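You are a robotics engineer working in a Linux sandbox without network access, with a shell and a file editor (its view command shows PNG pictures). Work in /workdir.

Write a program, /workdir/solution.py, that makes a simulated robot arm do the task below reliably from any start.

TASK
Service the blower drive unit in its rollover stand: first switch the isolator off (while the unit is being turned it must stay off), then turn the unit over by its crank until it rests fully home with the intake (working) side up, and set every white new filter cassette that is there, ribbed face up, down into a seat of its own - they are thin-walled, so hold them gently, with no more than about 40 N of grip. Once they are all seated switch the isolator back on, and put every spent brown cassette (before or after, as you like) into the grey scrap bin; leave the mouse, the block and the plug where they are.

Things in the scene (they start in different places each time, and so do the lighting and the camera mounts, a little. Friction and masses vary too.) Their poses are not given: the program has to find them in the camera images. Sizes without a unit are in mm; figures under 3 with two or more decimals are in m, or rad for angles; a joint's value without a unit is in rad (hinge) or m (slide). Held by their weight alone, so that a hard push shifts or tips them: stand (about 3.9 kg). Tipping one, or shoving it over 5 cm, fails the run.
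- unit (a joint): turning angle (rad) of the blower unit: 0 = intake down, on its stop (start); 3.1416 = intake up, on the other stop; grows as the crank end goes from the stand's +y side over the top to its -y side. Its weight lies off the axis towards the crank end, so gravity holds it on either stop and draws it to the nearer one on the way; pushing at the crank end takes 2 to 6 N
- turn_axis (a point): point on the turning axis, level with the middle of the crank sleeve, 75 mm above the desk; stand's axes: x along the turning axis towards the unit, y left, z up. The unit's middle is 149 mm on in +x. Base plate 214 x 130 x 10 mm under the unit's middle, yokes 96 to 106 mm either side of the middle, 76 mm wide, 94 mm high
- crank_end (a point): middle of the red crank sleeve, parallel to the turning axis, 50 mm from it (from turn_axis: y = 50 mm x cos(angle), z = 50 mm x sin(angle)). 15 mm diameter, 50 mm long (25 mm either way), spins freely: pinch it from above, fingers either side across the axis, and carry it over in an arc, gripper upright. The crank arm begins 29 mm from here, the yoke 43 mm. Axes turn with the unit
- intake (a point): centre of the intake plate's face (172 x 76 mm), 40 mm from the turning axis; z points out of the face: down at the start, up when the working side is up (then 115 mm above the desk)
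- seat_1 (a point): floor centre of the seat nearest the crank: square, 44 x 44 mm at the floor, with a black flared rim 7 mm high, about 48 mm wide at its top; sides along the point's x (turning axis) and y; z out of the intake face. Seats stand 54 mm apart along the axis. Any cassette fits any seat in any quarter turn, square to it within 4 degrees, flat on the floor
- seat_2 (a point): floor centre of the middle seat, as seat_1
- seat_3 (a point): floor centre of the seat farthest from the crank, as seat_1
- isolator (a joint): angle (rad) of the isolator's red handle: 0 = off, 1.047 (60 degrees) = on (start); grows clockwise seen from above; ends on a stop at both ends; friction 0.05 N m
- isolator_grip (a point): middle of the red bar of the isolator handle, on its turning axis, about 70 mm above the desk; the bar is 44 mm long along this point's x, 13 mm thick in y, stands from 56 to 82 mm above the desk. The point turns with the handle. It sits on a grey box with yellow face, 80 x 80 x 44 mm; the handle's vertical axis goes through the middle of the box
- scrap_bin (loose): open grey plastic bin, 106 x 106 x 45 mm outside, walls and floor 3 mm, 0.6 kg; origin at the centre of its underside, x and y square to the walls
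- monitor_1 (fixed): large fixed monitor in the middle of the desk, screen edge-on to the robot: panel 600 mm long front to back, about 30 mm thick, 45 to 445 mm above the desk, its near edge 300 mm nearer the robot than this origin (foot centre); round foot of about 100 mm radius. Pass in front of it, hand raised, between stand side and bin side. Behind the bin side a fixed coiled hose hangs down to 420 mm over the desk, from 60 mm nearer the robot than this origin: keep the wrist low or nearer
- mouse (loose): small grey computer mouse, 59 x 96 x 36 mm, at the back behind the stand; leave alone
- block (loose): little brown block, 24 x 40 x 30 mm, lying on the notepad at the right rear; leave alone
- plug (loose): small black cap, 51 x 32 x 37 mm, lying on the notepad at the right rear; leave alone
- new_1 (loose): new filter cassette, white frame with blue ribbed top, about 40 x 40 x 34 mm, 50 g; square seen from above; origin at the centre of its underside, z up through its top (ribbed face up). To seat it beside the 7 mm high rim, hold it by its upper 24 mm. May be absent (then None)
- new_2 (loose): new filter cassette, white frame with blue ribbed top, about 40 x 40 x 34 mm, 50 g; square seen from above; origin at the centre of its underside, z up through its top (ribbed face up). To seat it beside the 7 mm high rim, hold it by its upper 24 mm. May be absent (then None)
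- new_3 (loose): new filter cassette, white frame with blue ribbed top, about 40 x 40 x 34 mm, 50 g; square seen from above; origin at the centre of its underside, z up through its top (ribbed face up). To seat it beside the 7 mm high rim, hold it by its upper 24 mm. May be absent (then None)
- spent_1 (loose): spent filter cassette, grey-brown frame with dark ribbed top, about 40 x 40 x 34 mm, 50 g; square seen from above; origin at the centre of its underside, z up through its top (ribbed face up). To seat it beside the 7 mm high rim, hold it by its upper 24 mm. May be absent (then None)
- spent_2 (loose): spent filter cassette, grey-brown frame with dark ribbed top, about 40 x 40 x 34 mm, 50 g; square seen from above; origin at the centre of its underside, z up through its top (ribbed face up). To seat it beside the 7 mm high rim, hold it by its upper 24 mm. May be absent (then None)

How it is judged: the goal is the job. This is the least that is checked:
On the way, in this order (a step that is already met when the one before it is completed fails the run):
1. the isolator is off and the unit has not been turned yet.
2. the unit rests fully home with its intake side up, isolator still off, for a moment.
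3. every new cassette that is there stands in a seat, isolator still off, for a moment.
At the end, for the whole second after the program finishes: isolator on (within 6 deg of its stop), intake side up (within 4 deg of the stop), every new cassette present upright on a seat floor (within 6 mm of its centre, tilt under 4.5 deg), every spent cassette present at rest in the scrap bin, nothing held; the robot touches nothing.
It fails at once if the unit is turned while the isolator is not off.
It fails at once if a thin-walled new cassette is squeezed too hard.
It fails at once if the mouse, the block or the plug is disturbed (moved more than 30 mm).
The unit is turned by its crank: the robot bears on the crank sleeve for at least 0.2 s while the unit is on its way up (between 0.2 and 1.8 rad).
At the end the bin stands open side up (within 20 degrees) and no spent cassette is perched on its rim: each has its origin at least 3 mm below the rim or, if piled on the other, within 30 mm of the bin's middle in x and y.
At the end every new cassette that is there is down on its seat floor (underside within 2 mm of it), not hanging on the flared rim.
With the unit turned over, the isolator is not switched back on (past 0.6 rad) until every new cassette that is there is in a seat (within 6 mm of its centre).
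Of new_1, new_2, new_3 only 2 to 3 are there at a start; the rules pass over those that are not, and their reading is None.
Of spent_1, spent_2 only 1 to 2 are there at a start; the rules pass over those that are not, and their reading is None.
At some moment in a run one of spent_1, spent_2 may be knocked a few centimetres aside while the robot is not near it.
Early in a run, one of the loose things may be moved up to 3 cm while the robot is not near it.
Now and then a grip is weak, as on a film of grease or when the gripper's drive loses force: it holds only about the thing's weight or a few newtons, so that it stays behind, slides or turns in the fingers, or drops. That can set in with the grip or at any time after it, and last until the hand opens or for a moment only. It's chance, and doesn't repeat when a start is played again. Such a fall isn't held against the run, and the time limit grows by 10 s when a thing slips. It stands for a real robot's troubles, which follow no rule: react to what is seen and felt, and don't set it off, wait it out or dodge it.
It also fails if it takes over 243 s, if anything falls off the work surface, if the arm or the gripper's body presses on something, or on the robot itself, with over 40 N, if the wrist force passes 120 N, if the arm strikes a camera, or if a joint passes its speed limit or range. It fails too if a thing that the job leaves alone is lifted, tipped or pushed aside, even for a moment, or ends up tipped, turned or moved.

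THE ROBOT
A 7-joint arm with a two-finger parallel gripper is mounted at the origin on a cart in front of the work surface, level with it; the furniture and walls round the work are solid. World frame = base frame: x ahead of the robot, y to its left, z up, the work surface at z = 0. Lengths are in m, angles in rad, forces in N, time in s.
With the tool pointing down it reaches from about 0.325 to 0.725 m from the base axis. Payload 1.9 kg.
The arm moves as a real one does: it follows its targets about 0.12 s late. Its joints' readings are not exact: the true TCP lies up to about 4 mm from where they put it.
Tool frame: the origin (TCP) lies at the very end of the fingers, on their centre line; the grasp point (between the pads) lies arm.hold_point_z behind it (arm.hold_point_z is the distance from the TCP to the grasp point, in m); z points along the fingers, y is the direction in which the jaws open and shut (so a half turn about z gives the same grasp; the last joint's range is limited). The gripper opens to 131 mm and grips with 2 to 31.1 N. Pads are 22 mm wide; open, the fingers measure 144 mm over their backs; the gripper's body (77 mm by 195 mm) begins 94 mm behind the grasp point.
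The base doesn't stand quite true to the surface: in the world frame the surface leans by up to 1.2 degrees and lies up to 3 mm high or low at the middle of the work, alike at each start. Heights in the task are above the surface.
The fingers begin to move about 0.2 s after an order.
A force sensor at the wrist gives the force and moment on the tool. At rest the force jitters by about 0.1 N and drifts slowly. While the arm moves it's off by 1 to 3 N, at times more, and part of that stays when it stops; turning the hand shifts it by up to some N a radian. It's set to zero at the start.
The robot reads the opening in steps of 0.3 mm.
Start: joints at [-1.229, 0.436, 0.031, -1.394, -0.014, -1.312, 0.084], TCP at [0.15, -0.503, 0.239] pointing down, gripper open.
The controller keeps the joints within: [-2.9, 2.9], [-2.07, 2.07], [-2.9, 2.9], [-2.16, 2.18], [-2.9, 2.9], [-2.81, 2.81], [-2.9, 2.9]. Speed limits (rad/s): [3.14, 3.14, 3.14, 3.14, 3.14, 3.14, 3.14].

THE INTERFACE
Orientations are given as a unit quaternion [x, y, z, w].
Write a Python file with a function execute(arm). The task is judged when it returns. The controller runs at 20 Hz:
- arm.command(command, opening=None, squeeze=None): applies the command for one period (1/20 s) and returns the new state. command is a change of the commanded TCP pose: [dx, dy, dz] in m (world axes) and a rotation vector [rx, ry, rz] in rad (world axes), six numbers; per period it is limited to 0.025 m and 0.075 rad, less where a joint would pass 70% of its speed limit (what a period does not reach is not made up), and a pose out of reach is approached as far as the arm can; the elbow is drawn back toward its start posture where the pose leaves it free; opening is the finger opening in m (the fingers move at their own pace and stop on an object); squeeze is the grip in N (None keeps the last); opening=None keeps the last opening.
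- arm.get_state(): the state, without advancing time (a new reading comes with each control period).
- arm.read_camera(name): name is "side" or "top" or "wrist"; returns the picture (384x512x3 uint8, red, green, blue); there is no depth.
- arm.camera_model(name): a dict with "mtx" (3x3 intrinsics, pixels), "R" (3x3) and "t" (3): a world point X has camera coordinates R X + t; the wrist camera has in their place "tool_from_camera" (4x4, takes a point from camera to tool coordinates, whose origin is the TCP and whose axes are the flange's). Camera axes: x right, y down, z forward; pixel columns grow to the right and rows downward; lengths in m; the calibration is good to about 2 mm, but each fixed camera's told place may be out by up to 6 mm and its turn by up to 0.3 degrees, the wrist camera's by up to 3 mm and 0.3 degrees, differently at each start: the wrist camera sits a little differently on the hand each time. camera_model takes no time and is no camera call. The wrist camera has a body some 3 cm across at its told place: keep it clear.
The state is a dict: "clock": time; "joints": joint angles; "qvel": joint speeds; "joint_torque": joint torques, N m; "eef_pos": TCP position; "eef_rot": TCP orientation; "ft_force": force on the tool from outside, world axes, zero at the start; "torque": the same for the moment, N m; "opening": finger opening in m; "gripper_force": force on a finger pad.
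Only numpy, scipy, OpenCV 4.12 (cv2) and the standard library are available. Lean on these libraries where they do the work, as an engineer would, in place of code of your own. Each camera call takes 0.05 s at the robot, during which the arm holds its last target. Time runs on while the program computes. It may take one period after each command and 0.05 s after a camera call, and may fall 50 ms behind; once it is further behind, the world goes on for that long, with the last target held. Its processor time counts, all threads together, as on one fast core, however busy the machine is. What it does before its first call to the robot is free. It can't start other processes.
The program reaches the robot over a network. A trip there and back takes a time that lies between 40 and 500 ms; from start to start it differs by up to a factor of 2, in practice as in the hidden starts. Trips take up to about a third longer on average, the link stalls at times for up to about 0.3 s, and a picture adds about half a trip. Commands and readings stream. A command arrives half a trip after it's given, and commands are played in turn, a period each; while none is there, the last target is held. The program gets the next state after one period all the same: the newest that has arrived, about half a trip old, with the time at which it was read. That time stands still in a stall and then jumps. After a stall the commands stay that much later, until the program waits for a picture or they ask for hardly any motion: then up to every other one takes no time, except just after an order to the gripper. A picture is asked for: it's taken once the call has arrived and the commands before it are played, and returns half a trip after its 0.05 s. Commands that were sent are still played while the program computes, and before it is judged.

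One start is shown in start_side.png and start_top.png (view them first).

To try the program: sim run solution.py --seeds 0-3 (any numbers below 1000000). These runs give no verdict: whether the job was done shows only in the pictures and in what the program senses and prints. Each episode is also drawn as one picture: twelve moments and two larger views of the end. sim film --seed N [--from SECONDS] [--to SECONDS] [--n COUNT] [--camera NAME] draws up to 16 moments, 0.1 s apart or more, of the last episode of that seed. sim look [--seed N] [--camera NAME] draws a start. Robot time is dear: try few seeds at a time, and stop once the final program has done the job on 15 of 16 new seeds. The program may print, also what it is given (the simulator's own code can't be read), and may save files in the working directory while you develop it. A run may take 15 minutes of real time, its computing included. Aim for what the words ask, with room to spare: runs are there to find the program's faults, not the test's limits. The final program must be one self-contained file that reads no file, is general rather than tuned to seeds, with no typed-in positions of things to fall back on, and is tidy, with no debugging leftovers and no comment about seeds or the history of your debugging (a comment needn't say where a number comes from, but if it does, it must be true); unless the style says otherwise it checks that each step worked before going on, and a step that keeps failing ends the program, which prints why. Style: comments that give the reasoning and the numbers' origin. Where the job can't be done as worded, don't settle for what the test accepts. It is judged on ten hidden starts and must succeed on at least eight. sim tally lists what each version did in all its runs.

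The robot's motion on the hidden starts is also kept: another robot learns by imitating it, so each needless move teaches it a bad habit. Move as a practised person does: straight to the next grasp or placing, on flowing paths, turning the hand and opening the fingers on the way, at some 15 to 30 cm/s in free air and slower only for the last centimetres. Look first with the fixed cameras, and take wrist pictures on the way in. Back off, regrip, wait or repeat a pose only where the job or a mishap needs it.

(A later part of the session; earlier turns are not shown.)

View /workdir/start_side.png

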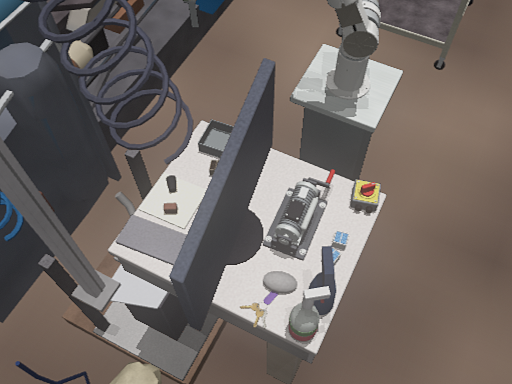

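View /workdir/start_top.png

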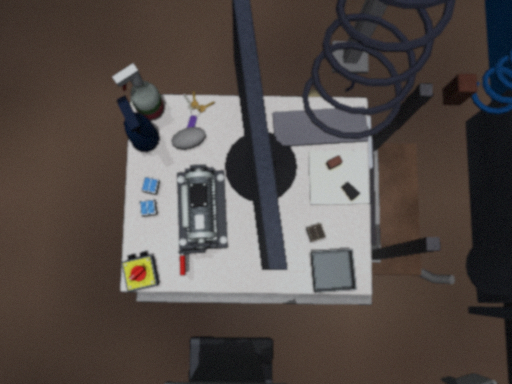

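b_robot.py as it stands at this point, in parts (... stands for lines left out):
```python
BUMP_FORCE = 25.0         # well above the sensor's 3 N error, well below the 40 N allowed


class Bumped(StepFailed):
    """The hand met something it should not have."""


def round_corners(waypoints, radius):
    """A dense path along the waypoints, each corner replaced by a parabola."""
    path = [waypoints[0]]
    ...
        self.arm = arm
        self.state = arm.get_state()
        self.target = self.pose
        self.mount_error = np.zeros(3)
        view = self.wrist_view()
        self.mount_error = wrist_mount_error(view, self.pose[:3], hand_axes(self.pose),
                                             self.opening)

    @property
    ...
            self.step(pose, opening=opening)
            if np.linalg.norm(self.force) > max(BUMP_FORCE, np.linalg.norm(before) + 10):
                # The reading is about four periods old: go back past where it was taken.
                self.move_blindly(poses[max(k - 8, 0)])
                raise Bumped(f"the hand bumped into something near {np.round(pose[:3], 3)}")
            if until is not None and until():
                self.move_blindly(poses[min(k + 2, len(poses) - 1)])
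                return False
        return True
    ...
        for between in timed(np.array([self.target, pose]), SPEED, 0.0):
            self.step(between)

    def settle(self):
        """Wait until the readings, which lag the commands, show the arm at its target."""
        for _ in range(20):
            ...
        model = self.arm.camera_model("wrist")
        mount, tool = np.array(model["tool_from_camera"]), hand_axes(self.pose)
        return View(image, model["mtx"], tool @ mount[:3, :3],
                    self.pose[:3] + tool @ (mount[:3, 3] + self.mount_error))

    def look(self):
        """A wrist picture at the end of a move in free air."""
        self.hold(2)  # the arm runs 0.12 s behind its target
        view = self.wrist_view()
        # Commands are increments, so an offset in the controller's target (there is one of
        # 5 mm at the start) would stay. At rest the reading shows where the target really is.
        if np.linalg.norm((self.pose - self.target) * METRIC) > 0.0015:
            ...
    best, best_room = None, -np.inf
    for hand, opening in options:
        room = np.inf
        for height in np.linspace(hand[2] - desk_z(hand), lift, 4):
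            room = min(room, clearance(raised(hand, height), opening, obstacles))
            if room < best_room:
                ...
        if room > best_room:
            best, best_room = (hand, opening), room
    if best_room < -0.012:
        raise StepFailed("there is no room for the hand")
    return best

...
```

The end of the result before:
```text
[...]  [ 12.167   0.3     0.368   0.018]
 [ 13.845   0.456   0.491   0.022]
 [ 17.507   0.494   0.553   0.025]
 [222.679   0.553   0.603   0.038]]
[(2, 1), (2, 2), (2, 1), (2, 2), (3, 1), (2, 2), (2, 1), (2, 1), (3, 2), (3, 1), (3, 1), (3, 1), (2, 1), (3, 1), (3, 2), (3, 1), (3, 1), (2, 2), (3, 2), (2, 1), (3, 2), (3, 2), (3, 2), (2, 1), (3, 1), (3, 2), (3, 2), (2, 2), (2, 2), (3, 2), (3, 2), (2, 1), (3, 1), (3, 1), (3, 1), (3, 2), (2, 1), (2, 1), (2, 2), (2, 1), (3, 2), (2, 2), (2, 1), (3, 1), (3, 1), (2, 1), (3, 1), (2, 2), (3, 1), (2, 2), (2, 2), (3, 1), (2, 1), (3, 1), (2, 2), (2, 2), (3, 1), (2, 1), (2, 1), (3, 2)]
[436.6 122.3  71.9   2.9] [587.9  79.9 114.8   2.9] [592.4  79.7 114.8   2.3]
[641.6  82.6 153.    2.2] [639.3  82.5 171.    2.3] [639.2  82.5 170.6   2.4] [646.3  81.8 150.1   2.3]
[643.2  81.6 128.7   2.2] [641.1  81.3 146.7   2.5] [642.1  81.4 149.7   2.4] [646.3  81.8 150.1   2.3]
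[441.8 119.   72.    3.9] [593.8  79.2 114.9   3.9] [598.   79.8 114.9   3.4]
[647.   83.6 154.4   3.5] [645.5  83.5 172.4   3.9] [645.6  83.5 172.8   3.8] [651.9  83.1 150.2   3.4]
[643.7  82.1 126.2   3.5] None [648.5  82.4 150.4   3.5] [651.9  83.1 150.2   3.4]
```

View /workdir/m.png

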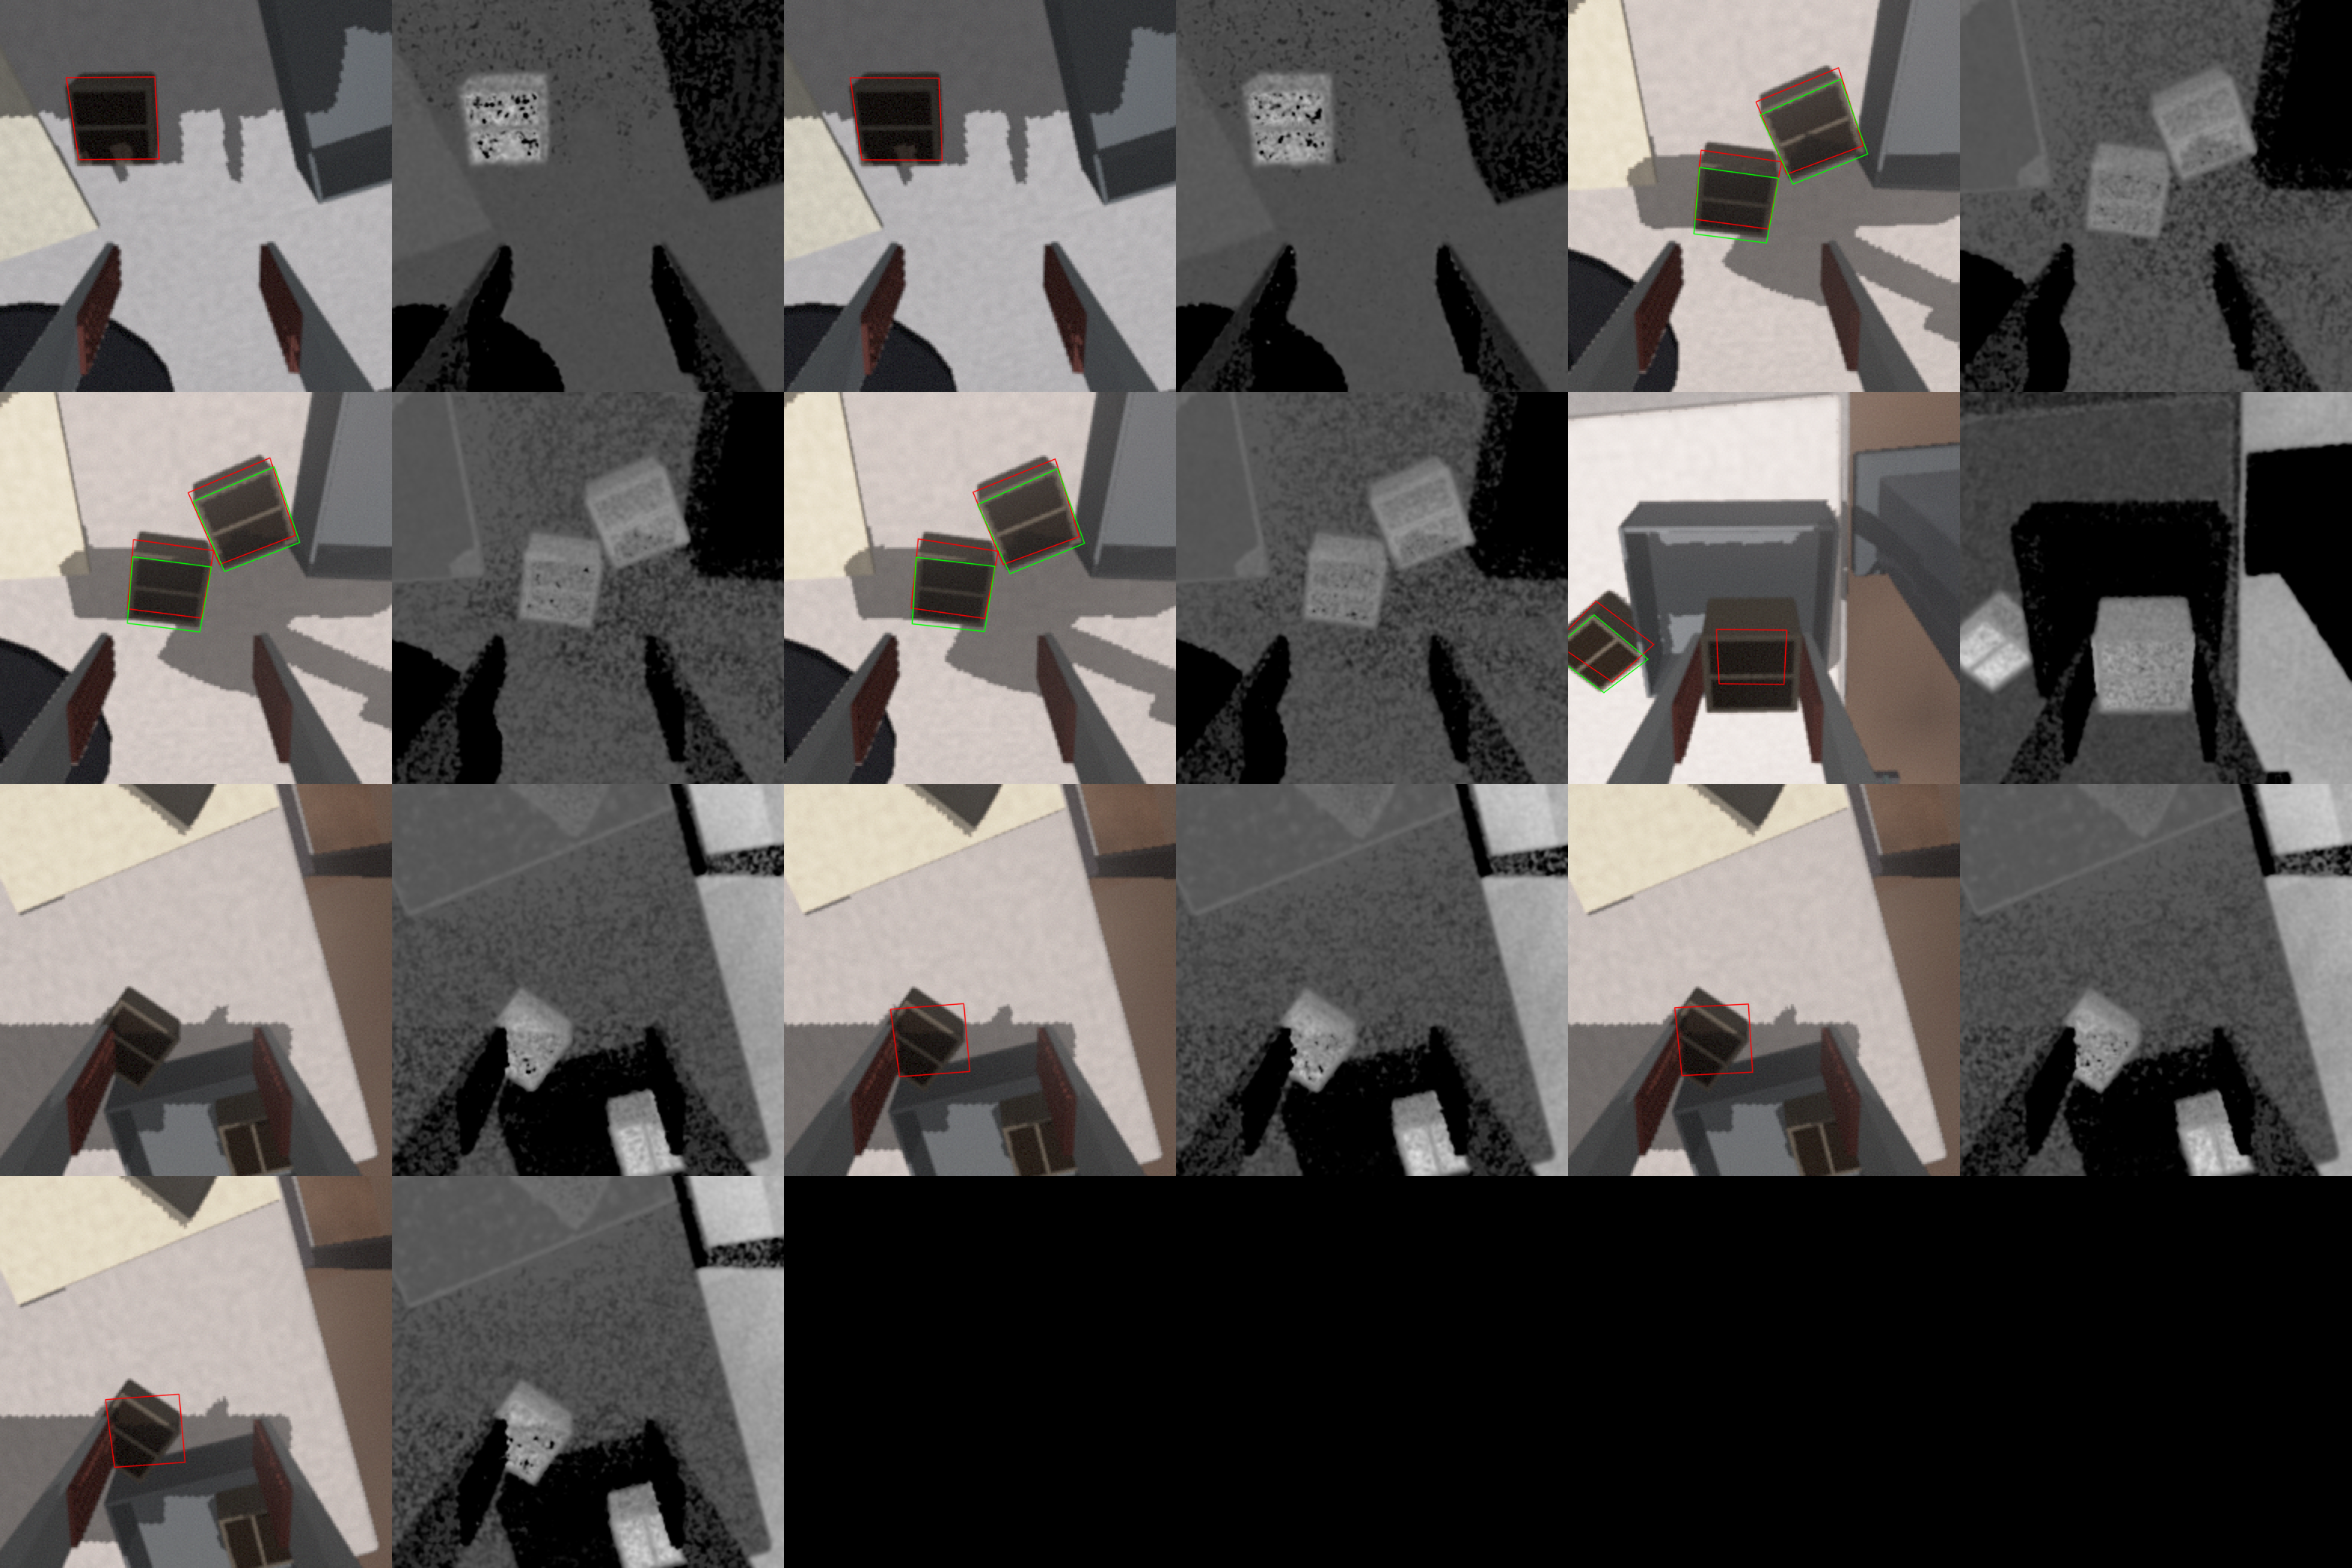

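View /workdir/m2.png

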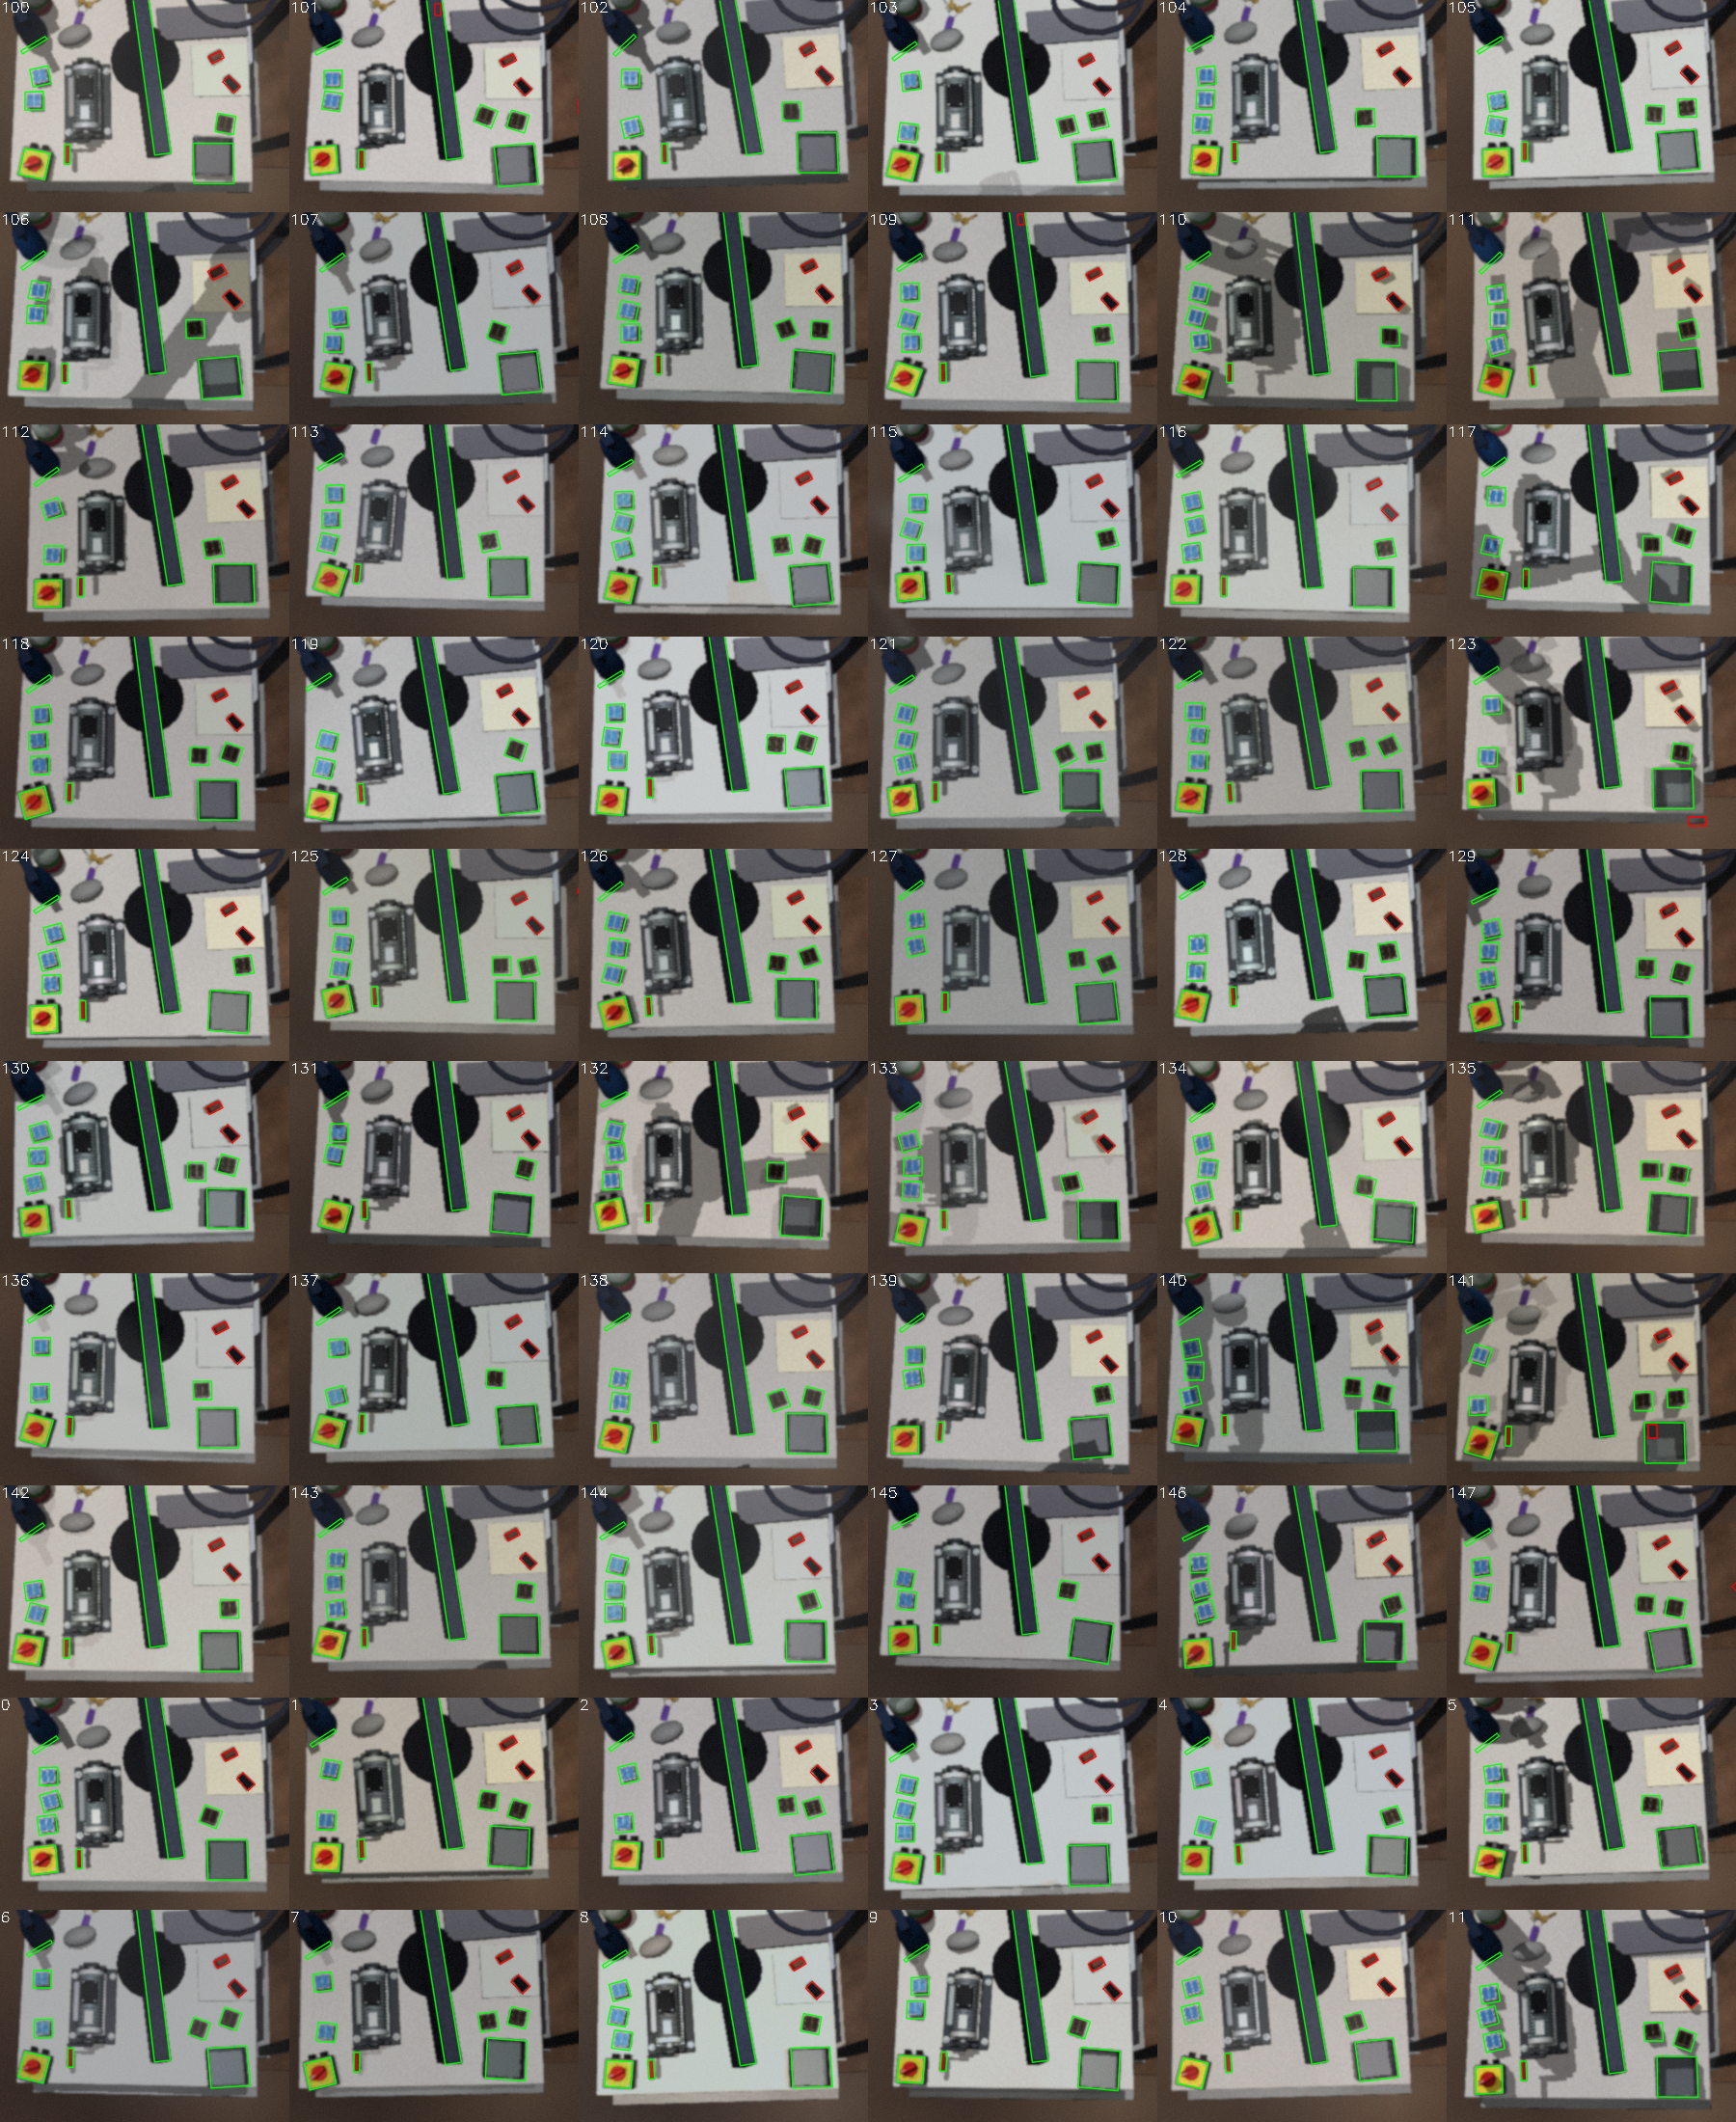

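```bash
cd /workdir; python3 - <<'E'
def sub(a,b,new):
    global s
    i=s.index(a); j=s.index(b,i+1) if b else len(s); s=s[:i]+new+s[j:]
def rep(a,b):
    global s
    assert a in s,a
    s=s.replace(a,b)
s=open('a_vision.py').read()
sub("def brownness","def find_spent",'''def brownness(view):
    """About 0.1 on a spent cassette, lit or not; near 0 on grey, cream and red things."""
    r, g, b = cv2.split(cv2.GaussianBlur(view.balanced, (0, 0), 0.8))
    brown = np.minimum(np.minimum(r - g, g - b), 5 * (g - b) - (r - g)) / (g + 0.1)
    # The ribs are so dark that pixel noise pits them; closing fills the pits.
    return cv2.morphologyEx(np.maximum(brown, 0), cv2.MORPH_CLOSE, np.ones((3, 3)))


def is_spent(view, pose):
    """In the start pictures a spent cassette's hue is 24 to 35 degrees, the block's about 14."""
    hue, sat, val = view.colour(pose, 0.030)
    return 20 < hue < 45 and sat > 0.09 and val < 0.6


''')
rep("    score = np.minimum(brownness(view), 0.08)\n","    score = brownness(view)\n    score = np.minimum(score, 0.7 * np.median(view.sample(score, rough[:3] + body / 3)))\n")
rep("for turn in (0, 20 * DEG, -20 * DEG))","for turn in (0, 30 * DEG, -30 * DEG))")
rep("            return front\n","            return pose_at(front, 0.0)\n")
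rep("def within_reach(p):\n    \"\"\"Whether p lies in the arm's working range, with 5 cm to spare.\"\"\"\n    return p[0] > 0.3 and np.hypot(p[0], p[1]) < 0.775","def within_reach(p):\n    \"\"\"Whether p lies in front of the robot and within its reach, give or take 3 cm.\"\"\"\n    return p[0] > 0.3 and np.hypot(p[0], p[1]) < 0.755")
rep("within_reach(front * 0.9)","within_reach(front * 0.85)")
open('a_vision.py','w').write(s)

s=open('b_robot.py').read()
rep('''        self.mount_error = np.zeros(3)
''','''        self.mount_error, self.wrist_tint = np.zeros(3), None
''')
rep("(mount[:3, 3] + self.mount_error))","(mount[:3, 3] + self.mount_error), self.wrist_tint)")
rep('''        view = self.wrist_view()
        # Commands''','''        view = self.wrist_view()
        self.wrist_tint = view.tint  # the first look is at plain desk, round the isolator
        # Commands''')
rep('''                self.move_blindly(poses[max(k - 8, 0)])
''','''                for between in timed(np.array([pose, poses[max(k - 8, 0)]]), SPEED, 0.0):
                    self.step(between)
''')
sub("                self.move_blindly(poses[min","    def settle",'''                self.brake(poses[k:])
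                return False
        return True

    def brake(self, ahead):
        """Come to rest along the poses ahead; from a creep that takes no distance."""
        if len(ahead) > 2 and np.linalg.norm(ahead[1, :3] - ahead[0, :3]) > 1.2 * CREEP * PERIOD:
            for at in (0.75, 1.25, 1.5):
                self.step(np.array([np.interp(at, (0, 1, 2), column) for column in ahead[:3].T]))

''')
rep("class Bumped(StepFailed):\n    \"\"\"The hand met something it should not have.\"\"\"\n\n\n","")
rep("raise Bumped(","raise StepFailed(")
open('b_robot.py','w').write(s)

s=open('c_job.py').read()
rep("self.spent, self.keepsakes, self.bin = [], [], None","self.spent, self.binned, self.keepsakes, self.bin = [], [], [], None\n        self.top_error = np.zeros(6)")
rep("for top in self.new + self.spent\n","for top in self.new + self.spent + self.binned\n")
rep("box(top, CASSETTE_W, CASSETTE_W, 0, CASSETTE_H, 0.003)","box(top, CASSETTE_W, CASSETTE_W, 0, height_of(top), 0.003)")
s=s.replace("hand[2] - desk_z(hand)","height_of(hand)")
sub("    def attempt","    # ------",'''    def attempt(self, what, step, recover=None):
        """Run `step` until it gets through. After a mishap, let go and `recover`."""
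        for tries_left in reversed(range(TRIES)):
            try:
                return step()
            except StepFailed as trouble:
                self.say(f"{what}: {trouble}")
                if self.robot.opening < 0.05:
                    self.robot.open(max(self.robot.opening + 0.012, BAR_OPENING))
                if not tries_left:
                    raise StepFailed(f"{what} failed {TRIES} times, last because {trouble}")
            if recover is not None:
                recover()

''')
sub("    def switch_off","    def switch_on",'''    def switch_off(self):
        hover = self.over_handle(HANDLE_TRAVEL, 0.12)
        self.robot.move(*self.past_monitor(hover), hover, radius=0.12, opening=BAR_OPENING)
        rough = self.isolator
        self.attempt("switching off", lambda: self.switch_by_sight(0.0))
        # The isolator has now been seen by both cameras, which tells the top one's error.
        self.top_error[:2] = (rough - self.isolator)[:2]
        for pose in (self.monitor, self.sleeve, self.intake, self.bottle, *self.new):
            if pose is not None:
                pose -= self.top_error

    def switch_by_sight(self, goal):
        self.robot.move(self.rise(0.12), opening=BAR_OPENING)
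        view = self.robot.look()
        self.isolator = seen(find_isolator(view), "the isolator")
        angle = seen(handle_angle(view, self.isolator), "the line on the isolator's handle")
        # On a stop the box tells the angle better than the line does.
        stop = min((0.0, HANDLE_TRAVEL), key=lambda end: abs(end - angle))
        self.turn_handle(stop if abs(stop - angle) < 10 * DEG else angle, goal)

''')
sub("    def read_isolator","    def turn_handle","")
rep("3.5 * DEG","3 * DEG")
rep("speed=0.12, slow_for=0.012","speed=0.09, slow_for=0.012")
sub("    def pick(","    def carry",'''    def pick(self, loose, top, measure, wanted_yaw, roll_cost, safe):
        """Go to the cassette thought to be at `top`, measure it on the way in and grip it.

        `loose` is the list that `top` is taken out of. `safe` is the height from which the
        fingertips clear everything on the way. Returns the place of the cassette's top in
        the hand's axes.
        """
        robot = self.robot
        loose[:] = [pose for pose in loose if pose is not top]

        def plan(cassette, yaw):
            return roomiest(cassette_grasps(cassette, yaw, roll_cost), self.obstacles(), safe)

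        hand, opening = plan(top, wanted_yaw)
        hover = raised(hand, height_of(top) + HOVER)
        way = [self.rise(safe), raised(hand, max(safe, height_of(hover)))]
        robot.move(*way * (apart(hand, robot.target) > 0.03), hover, radius=0.06, opening=opening)
        top = seen(measure(robot.look(), top), "the cassette where it was")
        hand, opening = plan(top, hand[3])
        self.say(f"grasp {np.round(hand * [1e3, 1e3, 1e3, 1 / DEG, 1 / DEG, 1 / DEG], 1)} {opening}")
        # Be in line before the fingertips pass its top, even if it has been moved.
        above = raised(hand, height_of(hand) + GRIP_DEPTH + 0.010)
        robot.move(above, hand, radius=0.01, slow_for=GRIP_DEPTH + 0.004, opening=opening)
        if not robot.close(CASSETTE_GRIP, CASSETTE_SPAN):
            raise StepFailed("the fingers did not close on the cassette")
        ahead, _, up = (top - hand)[:3] @ axes(hand)
        return np.array([ahead, 0.0, up])  # the jaws centre it between them

''')
sub("    def seat_next",None,'''    # -------------------------------------------------------------- new cassettes

    def seat_top(self, number):
        return raised(self.seat(number), INTAKE_H + CASSETTE_H)

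    def is_seated(self, top, number):
        """A cassette with one edge on the rim leans 9 degrees and stands 3.5 mm high."""
        off = top - self.seat_top(number)
        return apart(off, (0, 0)) < 0.0055 and off[2] < 0.0025 and np.hypot(*off[4:]) < 4.5 * DEG

    def measure_new(self, view, top):
        on_desk = height_of(top) < CASSETTE_H + 0.003
        rough = nearest(find_new(view, height_of(top)), top, 0.042)
        return None if rough is None else fit_ribs(view, rough, ON_THE_DESK if on_desk else ANY_WAY)

    def held_cassette(self, in_hand):
        """Pose of the top of the new cassette in the fingers, from a wrist picture.

        Seeing cassette and seat with the same camera cancels what is left of its error.
        """
        view, hand = self.robot.look(), self.robot.pose
        expected = np.r_[hand[:3] + axes(hand) @ in_hand, hand[3], 0, 0]
        rough = nearest(find_new(view, height_of(expected)), expected, 0.03)
        guess = expected if rough is None else np.r_[rough[:3], expected[3:]]
        held = seen(fit_ribs(view, guess, ANY_WAY, (7, 4, 2)), "the cassette in the fingers")
        self.say(f"held {np.round((held - expected) * [1e3, 1e3, 1e3, 1 / DEG, 1 / DEG, 1 / DEG], 1)} open {self.robot.opening:.4f}")
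        if abs(held[2] - expected[2]) > 0.003 or np.hypot(*held[4:]) > 4 * DEG:
            self.say("the cassette has shifted in the fingers")
            return held
        # Height and tilt are known better from the pick than from one small square.
        return fit_ribs(view, np.r_[held[:2], expected[2:]], (0.004, 0.004, 0, 0, 0, 0), (3, 2))

    def seat_next(self):
        """Seat one new cassette.

        The farthest goes first, so that the hand's housing need not come down beside one
        that is already seated; but one that has fallen on the intake goes before all.
        """
        robot = self.robot
        top = max(self.new, key=lambda pose: pose[0] + 10 * height_of(pose))
        free = sorted({-1, 0, 1} - self.seated)
        if height_of(top) < INTAKE_H:
            free = free[len(self.new) - 1:]  # leave nearer seats for the others
        number = min(free, key=lambda n: apart(self.seat(n), top))
        seat = self.seat_top(number)
        in_hand = self.pick(self.new, top, self.measure_new, seat[3], 5,
                            max(height_of(top), height_of(seat)) + 0.015)

        # The jaws close across the row of seats, where no neighbour is in their way.
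        place = np.r_[seat[:4], robot.target[4:]]
        place[:3] -= axes(place) @ in_hand
        lift = height_of(place) + (CASSETTE_H if self.seated else RIM_H) + 0.014
        self.carry(self.rise(lift), raised(place, lift))

        held = seen(self.held_cassette(in_hand), "the cassette in the fingers")
        turn, hand = axes(seat) @ axes(held).T, robot.pose
        place = pose_of(seat[:3] + turn @ (hand - held)[:3], turn @ axes(hand))
        if np.abs(place[4:]).max() > 35 * DEG:
            place = np.r_[seat[:3] + (hand - held)[:3], hand[3:]]  # it will topple flat, or nearly
        self.set_down(place, RIM_H)
        robot.open(0.062)
        standing = fit_ribs(robot.wrist_view(), seat, (0.004, 0.004, 0.004, 4 * DEG, 6 * DEG, 6 * DEG))
        if standing is not None: self.say(f"seat {number}: {np.round((standing - seat) * [1e3, 1e3, 1e3, 1 / DEG, 1 / DEG, 1 / DEG], 1)}")
        if standing is None or not self.is_seated(standing, number):
            raise StepFailed("the cassette is not down in its seat")
        self.seated.add(number)

    def lost_new(self, view):
        """Pose of a blue top in the picture that is none of the cassettes accounted for."""
        known = self.new + [self.seat_top(n) for n in self.seated]
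        for height in (CASSETTE_H, INTAKE_H + CASSETTE_H + RIM_H / 2):
            for rough in find_new(view, height):
                top = fit_ribs(view, rough, ANY_WAY, (5, 3, 2))
                if top is None:
                    continue
                if height_of(top) < CASSETTE_H + 0.008 and np.hypot(*top[4:]) < 8 * DEG:
                    top = fit_ribs(view, raised(rough, CASSETTE_H), ON_THE_DESK)
                if top is not None and nearest(known, top, 0.028) is None:
                    return top
        return None

    def find_new_again(self):
        """After a mishap, find the cassette: from where the hand is, then from higher up."""
        if len(self.new) + len(self.seated) == self.new_count:
            return
        robot = self.robot
        here = self.rise(min(height_of(robot.target) + 0.04, 0.17))
        lookouts = [raised(shifted(self.intake, ahead, left), 0.20)
                    for ahead, left in ((-0.02, 0.10), (-0.045, 0.0), (0.04, 0.13), (-0.12, 0.10))]
        for way in [[here]] + [[self.rise(0.18), lookouts[0]]] + [[pose] for pose in lookouts[1:]]:
            robot.move(*way, opening=0.09)
            top = self.lost_new(robot.look())
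            if top is not None:
                break
        else:
            raise StepFailed("a new cassette is lost, or no longer lies ribbed face up")
        self.say(f"found {np.round(top * [1e3, 1e3, 1e3, 1 / DEG, 1 / DEG, 1 / DEG], 1)}")
        for number in {-1, 0, 1} - self.seated:
            if self.is_seated(top, number) and height_of(top) > INTAKE_H:
                self.seated.add(number)
                return
        self.new.append(top)

    def seat_all(self):
        while len(self.seated) < self.new_count:
            goal = len(self.seated) + 1
            self.attempt("seating", lambda: len(self.seated) >= goal or self.seat_next(),
                         self.find_new_again)

    # -------------------------------------------------------------- spent cassettes

    def in_bin(self, p):
        return np.abs((p - self.bin)[:3] @ axes(self.bin))[:2].max() < BIN_W / 2 - 0.012

    def update_spent(self, view):
        """Match the spent cassettes in a wrist picture to the known ones, which may be knocked."""
        for rough in find_spent(view, self.monitor):
            top = None if self.in_bin(rough) else fit_spent(view, rough)
            if top is not None:
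                yield top

    def go_to_bin_side(self):
        """Find bin and cassettes from the top, and cross over to look into the bin."""
        robot = self.robot
        view = robot.top_view()
        view.centre = view.centre - self.top_error[:3]
        self.spent = find_spent(view, self.monitor)
        self.keepsakes = find_keepsakes(view, self.monitor, self.spent)
        self.bin = seen(find_bin(view, shifted(self.monitor, -0.2, -0.24), 0.15, 0.003,
                                 np.arange(-40, 50, 5) * DEG), "the bin")
        first = seen(nearest(self.spent, robot.target, np.inf), "any spent cassette")
        hand = roomiest(cassette_grasps(first, robot.target[3], 1.5), self.obstacles(first), 0.1)[0]
        # Already turned for the first grasp, with the camera just beyond the bin's middle.
        lookout = pose_at(self.bin, 0.15, *hand[3:])
        lookout[:2] -= (hand_axes(lookout) @ [0.04, 0.0, -0.177])[:2]
        robot.move(self.rise(0.11), *self.past_monitor(lookout), lookout, radius=0.12, opening=0.08)
        view = robot.look()
        old = self.bin
        self.bin = find_bin(view, self.bin, 0.016, 0.001, self.bin[3] + np.arange(-6, 7, 2) * DEG)
        self.say(f"bin moved {np.round((self.bin - old)[:4] * [1e3, 1e3, 1e3, 1 / DEG], 1)}")
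        self.match_spent(list(self.update_spent(view)))

    def match_spent(self, sighted, also=()):
        """Bring the known spent cassettes up to date, nearest pairs first: one may have been
        knocked. Returns the sightings of those in `also`, which are not in the list."""
        known = [*also, *self.spent]
        updated = [None] * len(also) + self.spent
        if sighted and known:
            distance = cdist(np.array(known)[:, :2], np.array(sighted)[:, :2])
            for i, j in zip(*linear_sum_assignment(np.sqrt(distance))):
                if distance[i, j] < 0.09:
                    updated[i] = sighted[j]
        self.spent[:] = updated[len(also):]
        return updated[:len(also)]

    def bin_places(self, in_hand):
        """Hand poses that stand the held cassette on the bin's floor, least turning first.

        Two go side by side, 23 mm either side of the middle, along the hand's x axis so
        that the fingers stay off the first one.
        """
        hand, places = self.robot.target, []
        for quarter, side in product((0, -1, 1), (1, -1) if self.spent or self.binned else (0,)):
            yaw = nearest_turn(self.bin[3], hand[3]) + quarter * QUARTER
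            top = shifted(pose_at(self.bin, BIN_WALL + CASSETTE_H, yaw), side * 0.023)
            place = np.r_[top[:4], hand[4:]]
            place[:3] -= axes(place) @ in_hand
            if abs(yaw + 45 * DEG) < 100 * DEG and nearest(self.binned, top, 0.040) is None:
                places.append((place, 0.050))
        return places

    def bin_next(self):
        robot = self.robot
        top = nearest(self.spent, robot.target, np.inf)
        lift = BIN_H + CASSETTE_H - GRIP_DEPTH + 0.018
        in_hand = self.pick(self.spent, top,
                            lambda view, at: self.match_spent(list(self.update_spent(view)), [at])[0],
                            nearest_turn(self.bin[3], robot.target[3]), 1.5, lift)
        try:
            place = roomiest(self.bin_places(in_hand), self.obstacles(), lift)[0]
            self.carry(self.rise(lift), raised(place, lift), place + np.r_[0.014 * UP, 0, 0, 0], slow_for=0.0)
        except StepFailed:
            raise
        short = self.set_down(place, 0.0)
        if not self.holding():
            raise StepFailed("the cassette slipped out of the fingers")
        robot.open(0.050)
        if short > 0.008:
            raise StepFailed("the cassette did not go down into the bin")
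        self.binned.append(np.r_[place[:3] + axes(place) @ in_hand, place[3], 0, 0])

    def find_spent_again(self):
        """After a mishap, find the cassette: from where the hand is, then from higher up."""
        if len(self.spent) + len(self.binned) == self.spent_count:
            return
        robot = self.robot
        lookouts = [pose_at(self.bin[:2] + [ahead, left], 0.14, -QUARTER)
                    for ahead, left in ((0.08, 0.0), (0.0, 0.02), (0.12, -0.05))]
        for way in [self.rise(0.11)] + lookouts:
            robot.move(way, opening=0.10)
            view = robot.look()
            for rough in find_spent(view, self.monitor):
                if nearest(self.spent + self.binned, rough, 0.025) is None:
                    top = fit_spent(view, rough)
                    top = rough if top is None else top
                    self.say(f"found {np.round(top * [1e3, 1e3, 1e3, 1 / DEG, 1 / DEG, 1 / DEG], 1)}")
                    (self.binned if self.in_bin(top) else self.spent).append(top)
                    return
        raise StepFailed("a spent cassette is lost")

    def bin_all(self):
        self.go_to_bin_side()
        self.spent_count = len(self.spent)
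        while len(self.binned) < self.spent_count:
            goal = len(self.binned) + 1
            self.attempt("binning", lambda: len(self.binned) >= goal or self.bin_next(),
                         self.find_spent_again)

    def run(self):
        self.switch_off()
        self.attempt("turning the unit", self.turn_unit)
        self.seat_all()
        self.switch_on()
        self.bin_all()
        self.robot.move(self.rise(0.10))
        self.say("done")


def execute(arm):
    try:
        Job(arm).run()
    except StepFailed as trouble:
        print(f"Stopped: {trouble}")
''')
rep("def carry(self, *waypoints):\n        if not self.robot.move(*waypoints, radius=0.05,","def carry(self, *waypoints, slow_for=0.0):\n        if not self.robot.move(*waypoints, radius=0.04,")
rep("def set_down(self, hand):","def set_down(self, hand, rim):")
rep("robot.move(hand + np.r_[0.0005 * UP, 0, 0, 0], slow_for=0.014, until","robot.move(hand + np.r_[(rim + 0.006) * UP, 0, 0, 0], hand + np.r_[0.0005 * UP, 0, 0, 0], radius=0.005, slow_for=rim + 0.008, until")
rep("HOVER = 0.075                   # TCP height for the picture before a pick from the desk","HOVER = 0.042                   # of the fingertips over a cassette, for the picture before a pick")
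open('c_job.py','w').write(s)
s=open('b_robot.py').read().replace("hand[2] - desk_z(hand)","height_of(hand)").replace("np.linspace(height_of(hand), lift, 4)","np.linspace(height_of(hand), max(lift, height_of(hand)), 4)"); open('b_robot.py','w').write(s)
s=open('a_vision.py').read()
rep("def pose_at(","def height_of(p):\n    return p[2] - desk_z(p)\n\n\ndef pose_at(")
rep("pose[2] - desk_z(pose), *pose[3:])","height_of(pose), *pose[3:])")
rep("# slack for a thing whose height is known\n","# slack for a thing whose height is known\nANY_WAY = (0.01, 0.01, 0.015, 10 * DEG, 15 * DEG, 15 * DEG)\n")
rep("import least_squares\n","import least_squares, linear_sum_assignment\nfrom scipy.spatial.distance import cdist\n")
open('a_vision.py','w').write(s)
E
python3 t3.py | tail -1|md5sum;python3 t3.py | tail -12; cat > t8.py <<'E'
from rp import *
for f in sys.argv[1:]:
    log,pics,V=load(f); mo=find_monitor(V[1])
    for p,v in zip(pics,V):
        if p[0]=='wrist' and p[3]['eef_pos'][1]<-.15 and p[3]['clock']>5:
            t=time.time(); print(round(p[3]['clock'],1),[(F(fit_spent(v,q)),v.colour(q,.03)[0].round()) for q in find_spent(v,mo)],round(time.time()-t,2))
E
python3 t8.py r/*.pkl; sh mk.sh; sim run dbg.py --seeds 0-3
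```

```text
0222cf73430da3c8fb442f4de81c3980  -
0.04696965217590332 0.014182329177856445 0.02809929847717285
[[24.     0.117  0.132]
 [26.795  0.139  0.203]
 [30.198  0.253  0.277]
 [33.46   0.32   0.384]
 [34.268  0.346  0.413]]
[[ 10.727   0.261   0.305   0.016]
 [ 12.167   0.3     0.368   0.018]
 [ 13.845   0.456   0.491   0.022]
 [ 17.507   0.494   0.553   0.025]
 [222.679   0.553   0.603   0.038]]
[(2, 1), (2, 2), (2, 1), (2, 2), (3, 1), (2, 2), (2, 1), (2, 1), (3, 2), (3, 1), (3, 1), (3, 1), (2, 1), (3, 1), (3, 2), (3, 1), (3, 1), (2, 2), (3, 2), (2, 1), (3, 2), (3, 2), (3, 2), (2, 1), (3, 1), (3, 2), (3, 2), (2, 2), (2, 2), (3, 2), (3, 2), (2, 1), (3, 1), (3, 1), (3, 1), (3, 2), (2, 1), (2, 1), (2, 2), (2, 1), (3, 2), (2, 2), (2, 1), (3, 1), (3, 1), (2, 1), (3, 1), (2, 2), (3, 1), (2, 2), (2, 2), (3, 1), (2, 1), (3, 1), (2, 2), (2, 2), (3, 1), (2, 1), (2, 1), (3, 2)]
34.3 [(None, np.float32(21.0)), (array([ 575.8, -218.8,   32. ,   79.7]), np.float32(27.0)), (array([ 534.6, -256.3,   30.9,  -68.4]), np.float32(27.0))] 0.1
35.1 [(None, np.float32(20.0)), (array([ 576. , -219.3,   32. ,   79.7]), np.float32(27.0)), (array([ 534.7, -256.9,   30.9,  -68.5]), np.float32(27.0))] 0.1
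35.8 [(array([ 575.9, -218.7,   32. ,   79.8]), np.float32(28.0)), (array([ 534.5, -256.3,   30.9,  -68.4]), np.float32(27.0))] 0.07
38.5 [(None, np.float32(29.0)), (array([ 532.7, -257.7,   30.9,   36.1]), np.float32(29.0))] 0.07
43.2 [(None, np.float32(20.0))] 0.04
45.5 [(None, np.float32(26.0))] 0.04
46.3 [(None, np.float32(26.0))] 0.04
47.0 [(None, np.float32(26.0))] 0.04
42.3 [(None, np.float32(27.0))] 0.04
45.4 [(array([ 582.4, -282.7,   31.8,   71.2]), np.float32(28.0))] 0.04
48.5 [(None, np.float32(26.0))] 0.04
49.1 [(None, np.float32(26.0)), (None, np.float32(24.0))] 0.07
seed 0: ran (15.82 s, 0.07 s of it while the program computed)
  peaks (forces smoothed over 0.04 s; joint_speed as a share of its limit): {'wrist_N': 10.59, 'joint_speed': 0.38}
  printed:
      8.2 s  handle: stop felt 0.50 N m, seen at -7 deg
     14.4 s  intake [ 3.5  1.   0.  -0.4] from guess
    Traceback (most recent call last):
      File "/workdir/dbg.py", line 1261, in execute
        try: _execute(w)
             ~~~~~~~~^^^
      File "/workdir/dbg.py", line 1243, in execute
        Job(arm).run()
        ~~~~~~~~~~~~^^
      File "/workdir/dbg.py", line 1234, in run
        self.seat_all()
        ~~~~~~~~~~~~~^^
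      File "/workdir/dbg.py", line 1119, in seat_all
        self.attempt("seating", lambda: len(self.seated) >= goal or self.seat_next(),
        ~~~~~~~~~~~~^^^^^^^^^^^^^^^^^^^^^^^^^^^^^^^^^^^^^^^^^^^^^^^^^^^^^^^^^^^^^^^^^
      File "/workdir/dbg.py", line 843, in attempt
        return step()
      File "/workdir/dbg.py", line 1119, in <lambda>
        self.attempt("seating", lambda: len(self.seated) >= goal or self.seat_next(),
                                                                    ~~~~~~~~~~~~~~^^
      File "/workdir/dbg.py", line 1058, in seat_next
        in_hand = self.pick(self.new, top, self.measure_new, seat[3], 5,
      File "/workdir/dbg.py", line 976, in pick
        robot.move(*way * (apart(hand, robot.target) > 0.03), hover, radius=0.06, opening=opening)
                    ~~~~^~~~~~~~~~~~~~~~~~~~~~~~~~~~~~~~~~~~
    TypeError: can't multiply sequence by non-int of type 'numpy.bool'
    
    saved r/954314.pkl
seed 1: ran (15.01 s, 0.05 s of it while the program computed)
  peaks (forces smoothed over 0.04 s; joint_speed as a share of its limit): {'wrist_N': 9.99, 'joint_speed': 0.38}
  printed:
      7.4 s  handle: stop felt 0.49 N m, seen at -9 deg
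     13.7 s  intake [3.6 3.7 0.  0.3] from guess
    Traceback (most recent call last):
      File "/workdir/dbg.py", line 1261, in execute
        try: _execute(w)
             ~~~~~~~~^^^
      File "/workdir/dbg.py", line 1243, in execute
        Job(arm).run()
        ~~~~~~~~~~~~^^
      File "/workdir/dbg.py", line 1234, in run
        self.seat_all()
        ~~~~~~~~~~~~~^^
      File "/workdir/dbg.py", line 1119, in seat_all
        self.attempt("seating", lambda: len(self.seated) >= goal or self.seat_next(),
        ~~~~~~~~~~~~^^^^^^^^^^^^^^^^^^^^^^^^^^^^^^^^^^^^^^^^^^^^^^^^^^^^^^^^^^^^^^^^^
      File "/workdir/dbg.py", line 843, in attempt
        return step()
      File "/workdir/dbg.py", line 1119, in <lambda>
        self.attempt("seating", lambda: len(self.seated) >= goal or self.seat_next(),
                                                                    ~~~~~~~~~~~~~~^^
      File "/workdir/dbg.py", line 1058, in seat_next
        in_hand = self.pick(self.new, top, self.measure_new, seat[3], 5,
      File "/workdir/dbg.py", line 976, in pick
        robot.move(*way * (apart(hand, robot.target) > 0.03), hover, radius=0.06, opening=opening)
                    ~~~~^~~~~~~~~~~~~~~~~~~~~~~~~~~~~~~~~~~~
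    TypeError: can't multiply sequence by non-int of type 'numpy.bool'
    
    saved r/927013.pkl
seed 2: ran (15.73 s, 0.05 s of it while the program computed)
  peaks (forces smoothed over 0.04 s; joint_speed as a share of its limit): {'wrist_N': 10.43, 'joint_speed': 0.37}
  printed:
      7.8 s  handle: stop felt 0.45 N m, seen at -7 deg
     14.4 s  intake [ 5.2 -0.   0.  -1. ] from guess
    Traceback (most recent call last):
      File "/workdir/dbg.py", line 1261, in execute
        try: _execute(w)
             ~~~~~~~~^^^
      File "/workdir/dbg.py", line 1243, in execute
        Job(arm).run()
        ~~~~~~~~~~~~^^
      File "/workdir/dbg.py", line 1234, in run
        self.seat_all()
        ~~~~~~~~~~~~~^^
      File "/workdir/dbg.py", line 1119, in seat_all
        self.attempt("seating", lambda: len(self.seated) >= goal or self.seat_next(),
        ~~~~~~~~~~~~^^^^^^^^^^^^^^^^^^^^^^^^^^^^^^^^^^^^^^^^^^^^^^^^^^^^^^^^^^^^^^^^^
      File "/workdir/dbg.py", line 843, in attempt
        return step()
      File "/workdir/dbg.py", line 1119, in <lambda>
        self.attempt("seating", lambda: len(self.seated) >= goal or self.seat_next(),
                                                                    ~~~~~~~~~~~~~~^^
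      File "/workdir/dbg.py", line 1058, in seat_next
        in_hand = self.pick(self.new, top, self.measure_new, seat[3], 5,
      File "/workdir/dbg.py", line 976, in pick
        robot.move(*way * (apart(hand, robot.target) > 0.03), hover, radius=0.06, opening=opening)
                    ~~~~^~~~~~~~~~~~~~~~~~~~~~~~~~~~~~~~~~~~
    TypeError: can't multiply sequence by non-int of type 'numpy.bool'
    
    saved r/990573.pkl
seed 3: ran (15.15 s)
  peaks (forces smoothed over 0.04 s; joint_speed as a share of its limit): {'wrist_N': 10.49, 'joint_speed': 0.38}
  printed:
      7.5 s  handle: stop felt 0.52 N m, seen at -8 deg
     13.8 s  intake [ 3.1  0.9  0.  -0.6] from guess
    Traceback (most recent call last):
      File "/workdir/dbg.py", line 1261, in execute
        try: _execute(w)
             ~~~~~~~~^^^
      File "/workdir/dbg.py", line 1243, in execute
        Job(arm).run()
        ~~~~~~~~~~~~^^
      File "/workdir/dbg.py", line 1234, in run
        self.seat_all()
        ~~~~~~~~~~~~~^^
      File "/workdir/dbg.py", line 1119, in seat_all
        self.attempt("seating", lambda: len(self.seated) >= goal or self.seat_next(),
        ~~~~~~~~~~~~^^^^^^^^^^^^^^^^^^^^^^^^^^^^^^^^^^^^^^^^^^^^^^^^^^^^^^^^^^^^^^^^^
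      File "/workdir/dbg.py", line 843, in attempt
        return step()
      File "/workdir/dbg.py", line 1119, in <lambda>
        self.attempt("seating", lambda: len(self.seated) >= goal or self.seat_next(),
                                                                    ~~~~~~~~~~~~~~^^
      File "/workdir/dbg.py", line 1058, in seat_next
        in_hand = self.pick(self.new, top, self.measure_new, seat[3], 5,
      File "/workdir/dbg.py", line 976, in pick
        robot.move(*way * (apart(hand, robot.target) > 0.03), hover, radius=0.06, opening=opening)
                    ~~~~^~~~~~~~~~~~~~~~~~~~~~~~~~~~~~~~~~~~
    TypeError: can't multiply sequence by non-int of type 'numpy.bool'
    
    saved r/927527.pkl
seed 0 drawn, picture: /workdir/pics/film_21_0.png
seed 1 drawn, picture: /workdir/pics/film_21_1.png
seed 2 drawn, picture: /workdir/pics/film_21_2.png
seed 3 drawn, picture: /workdir/pics/film_21_3.png
4 run
```

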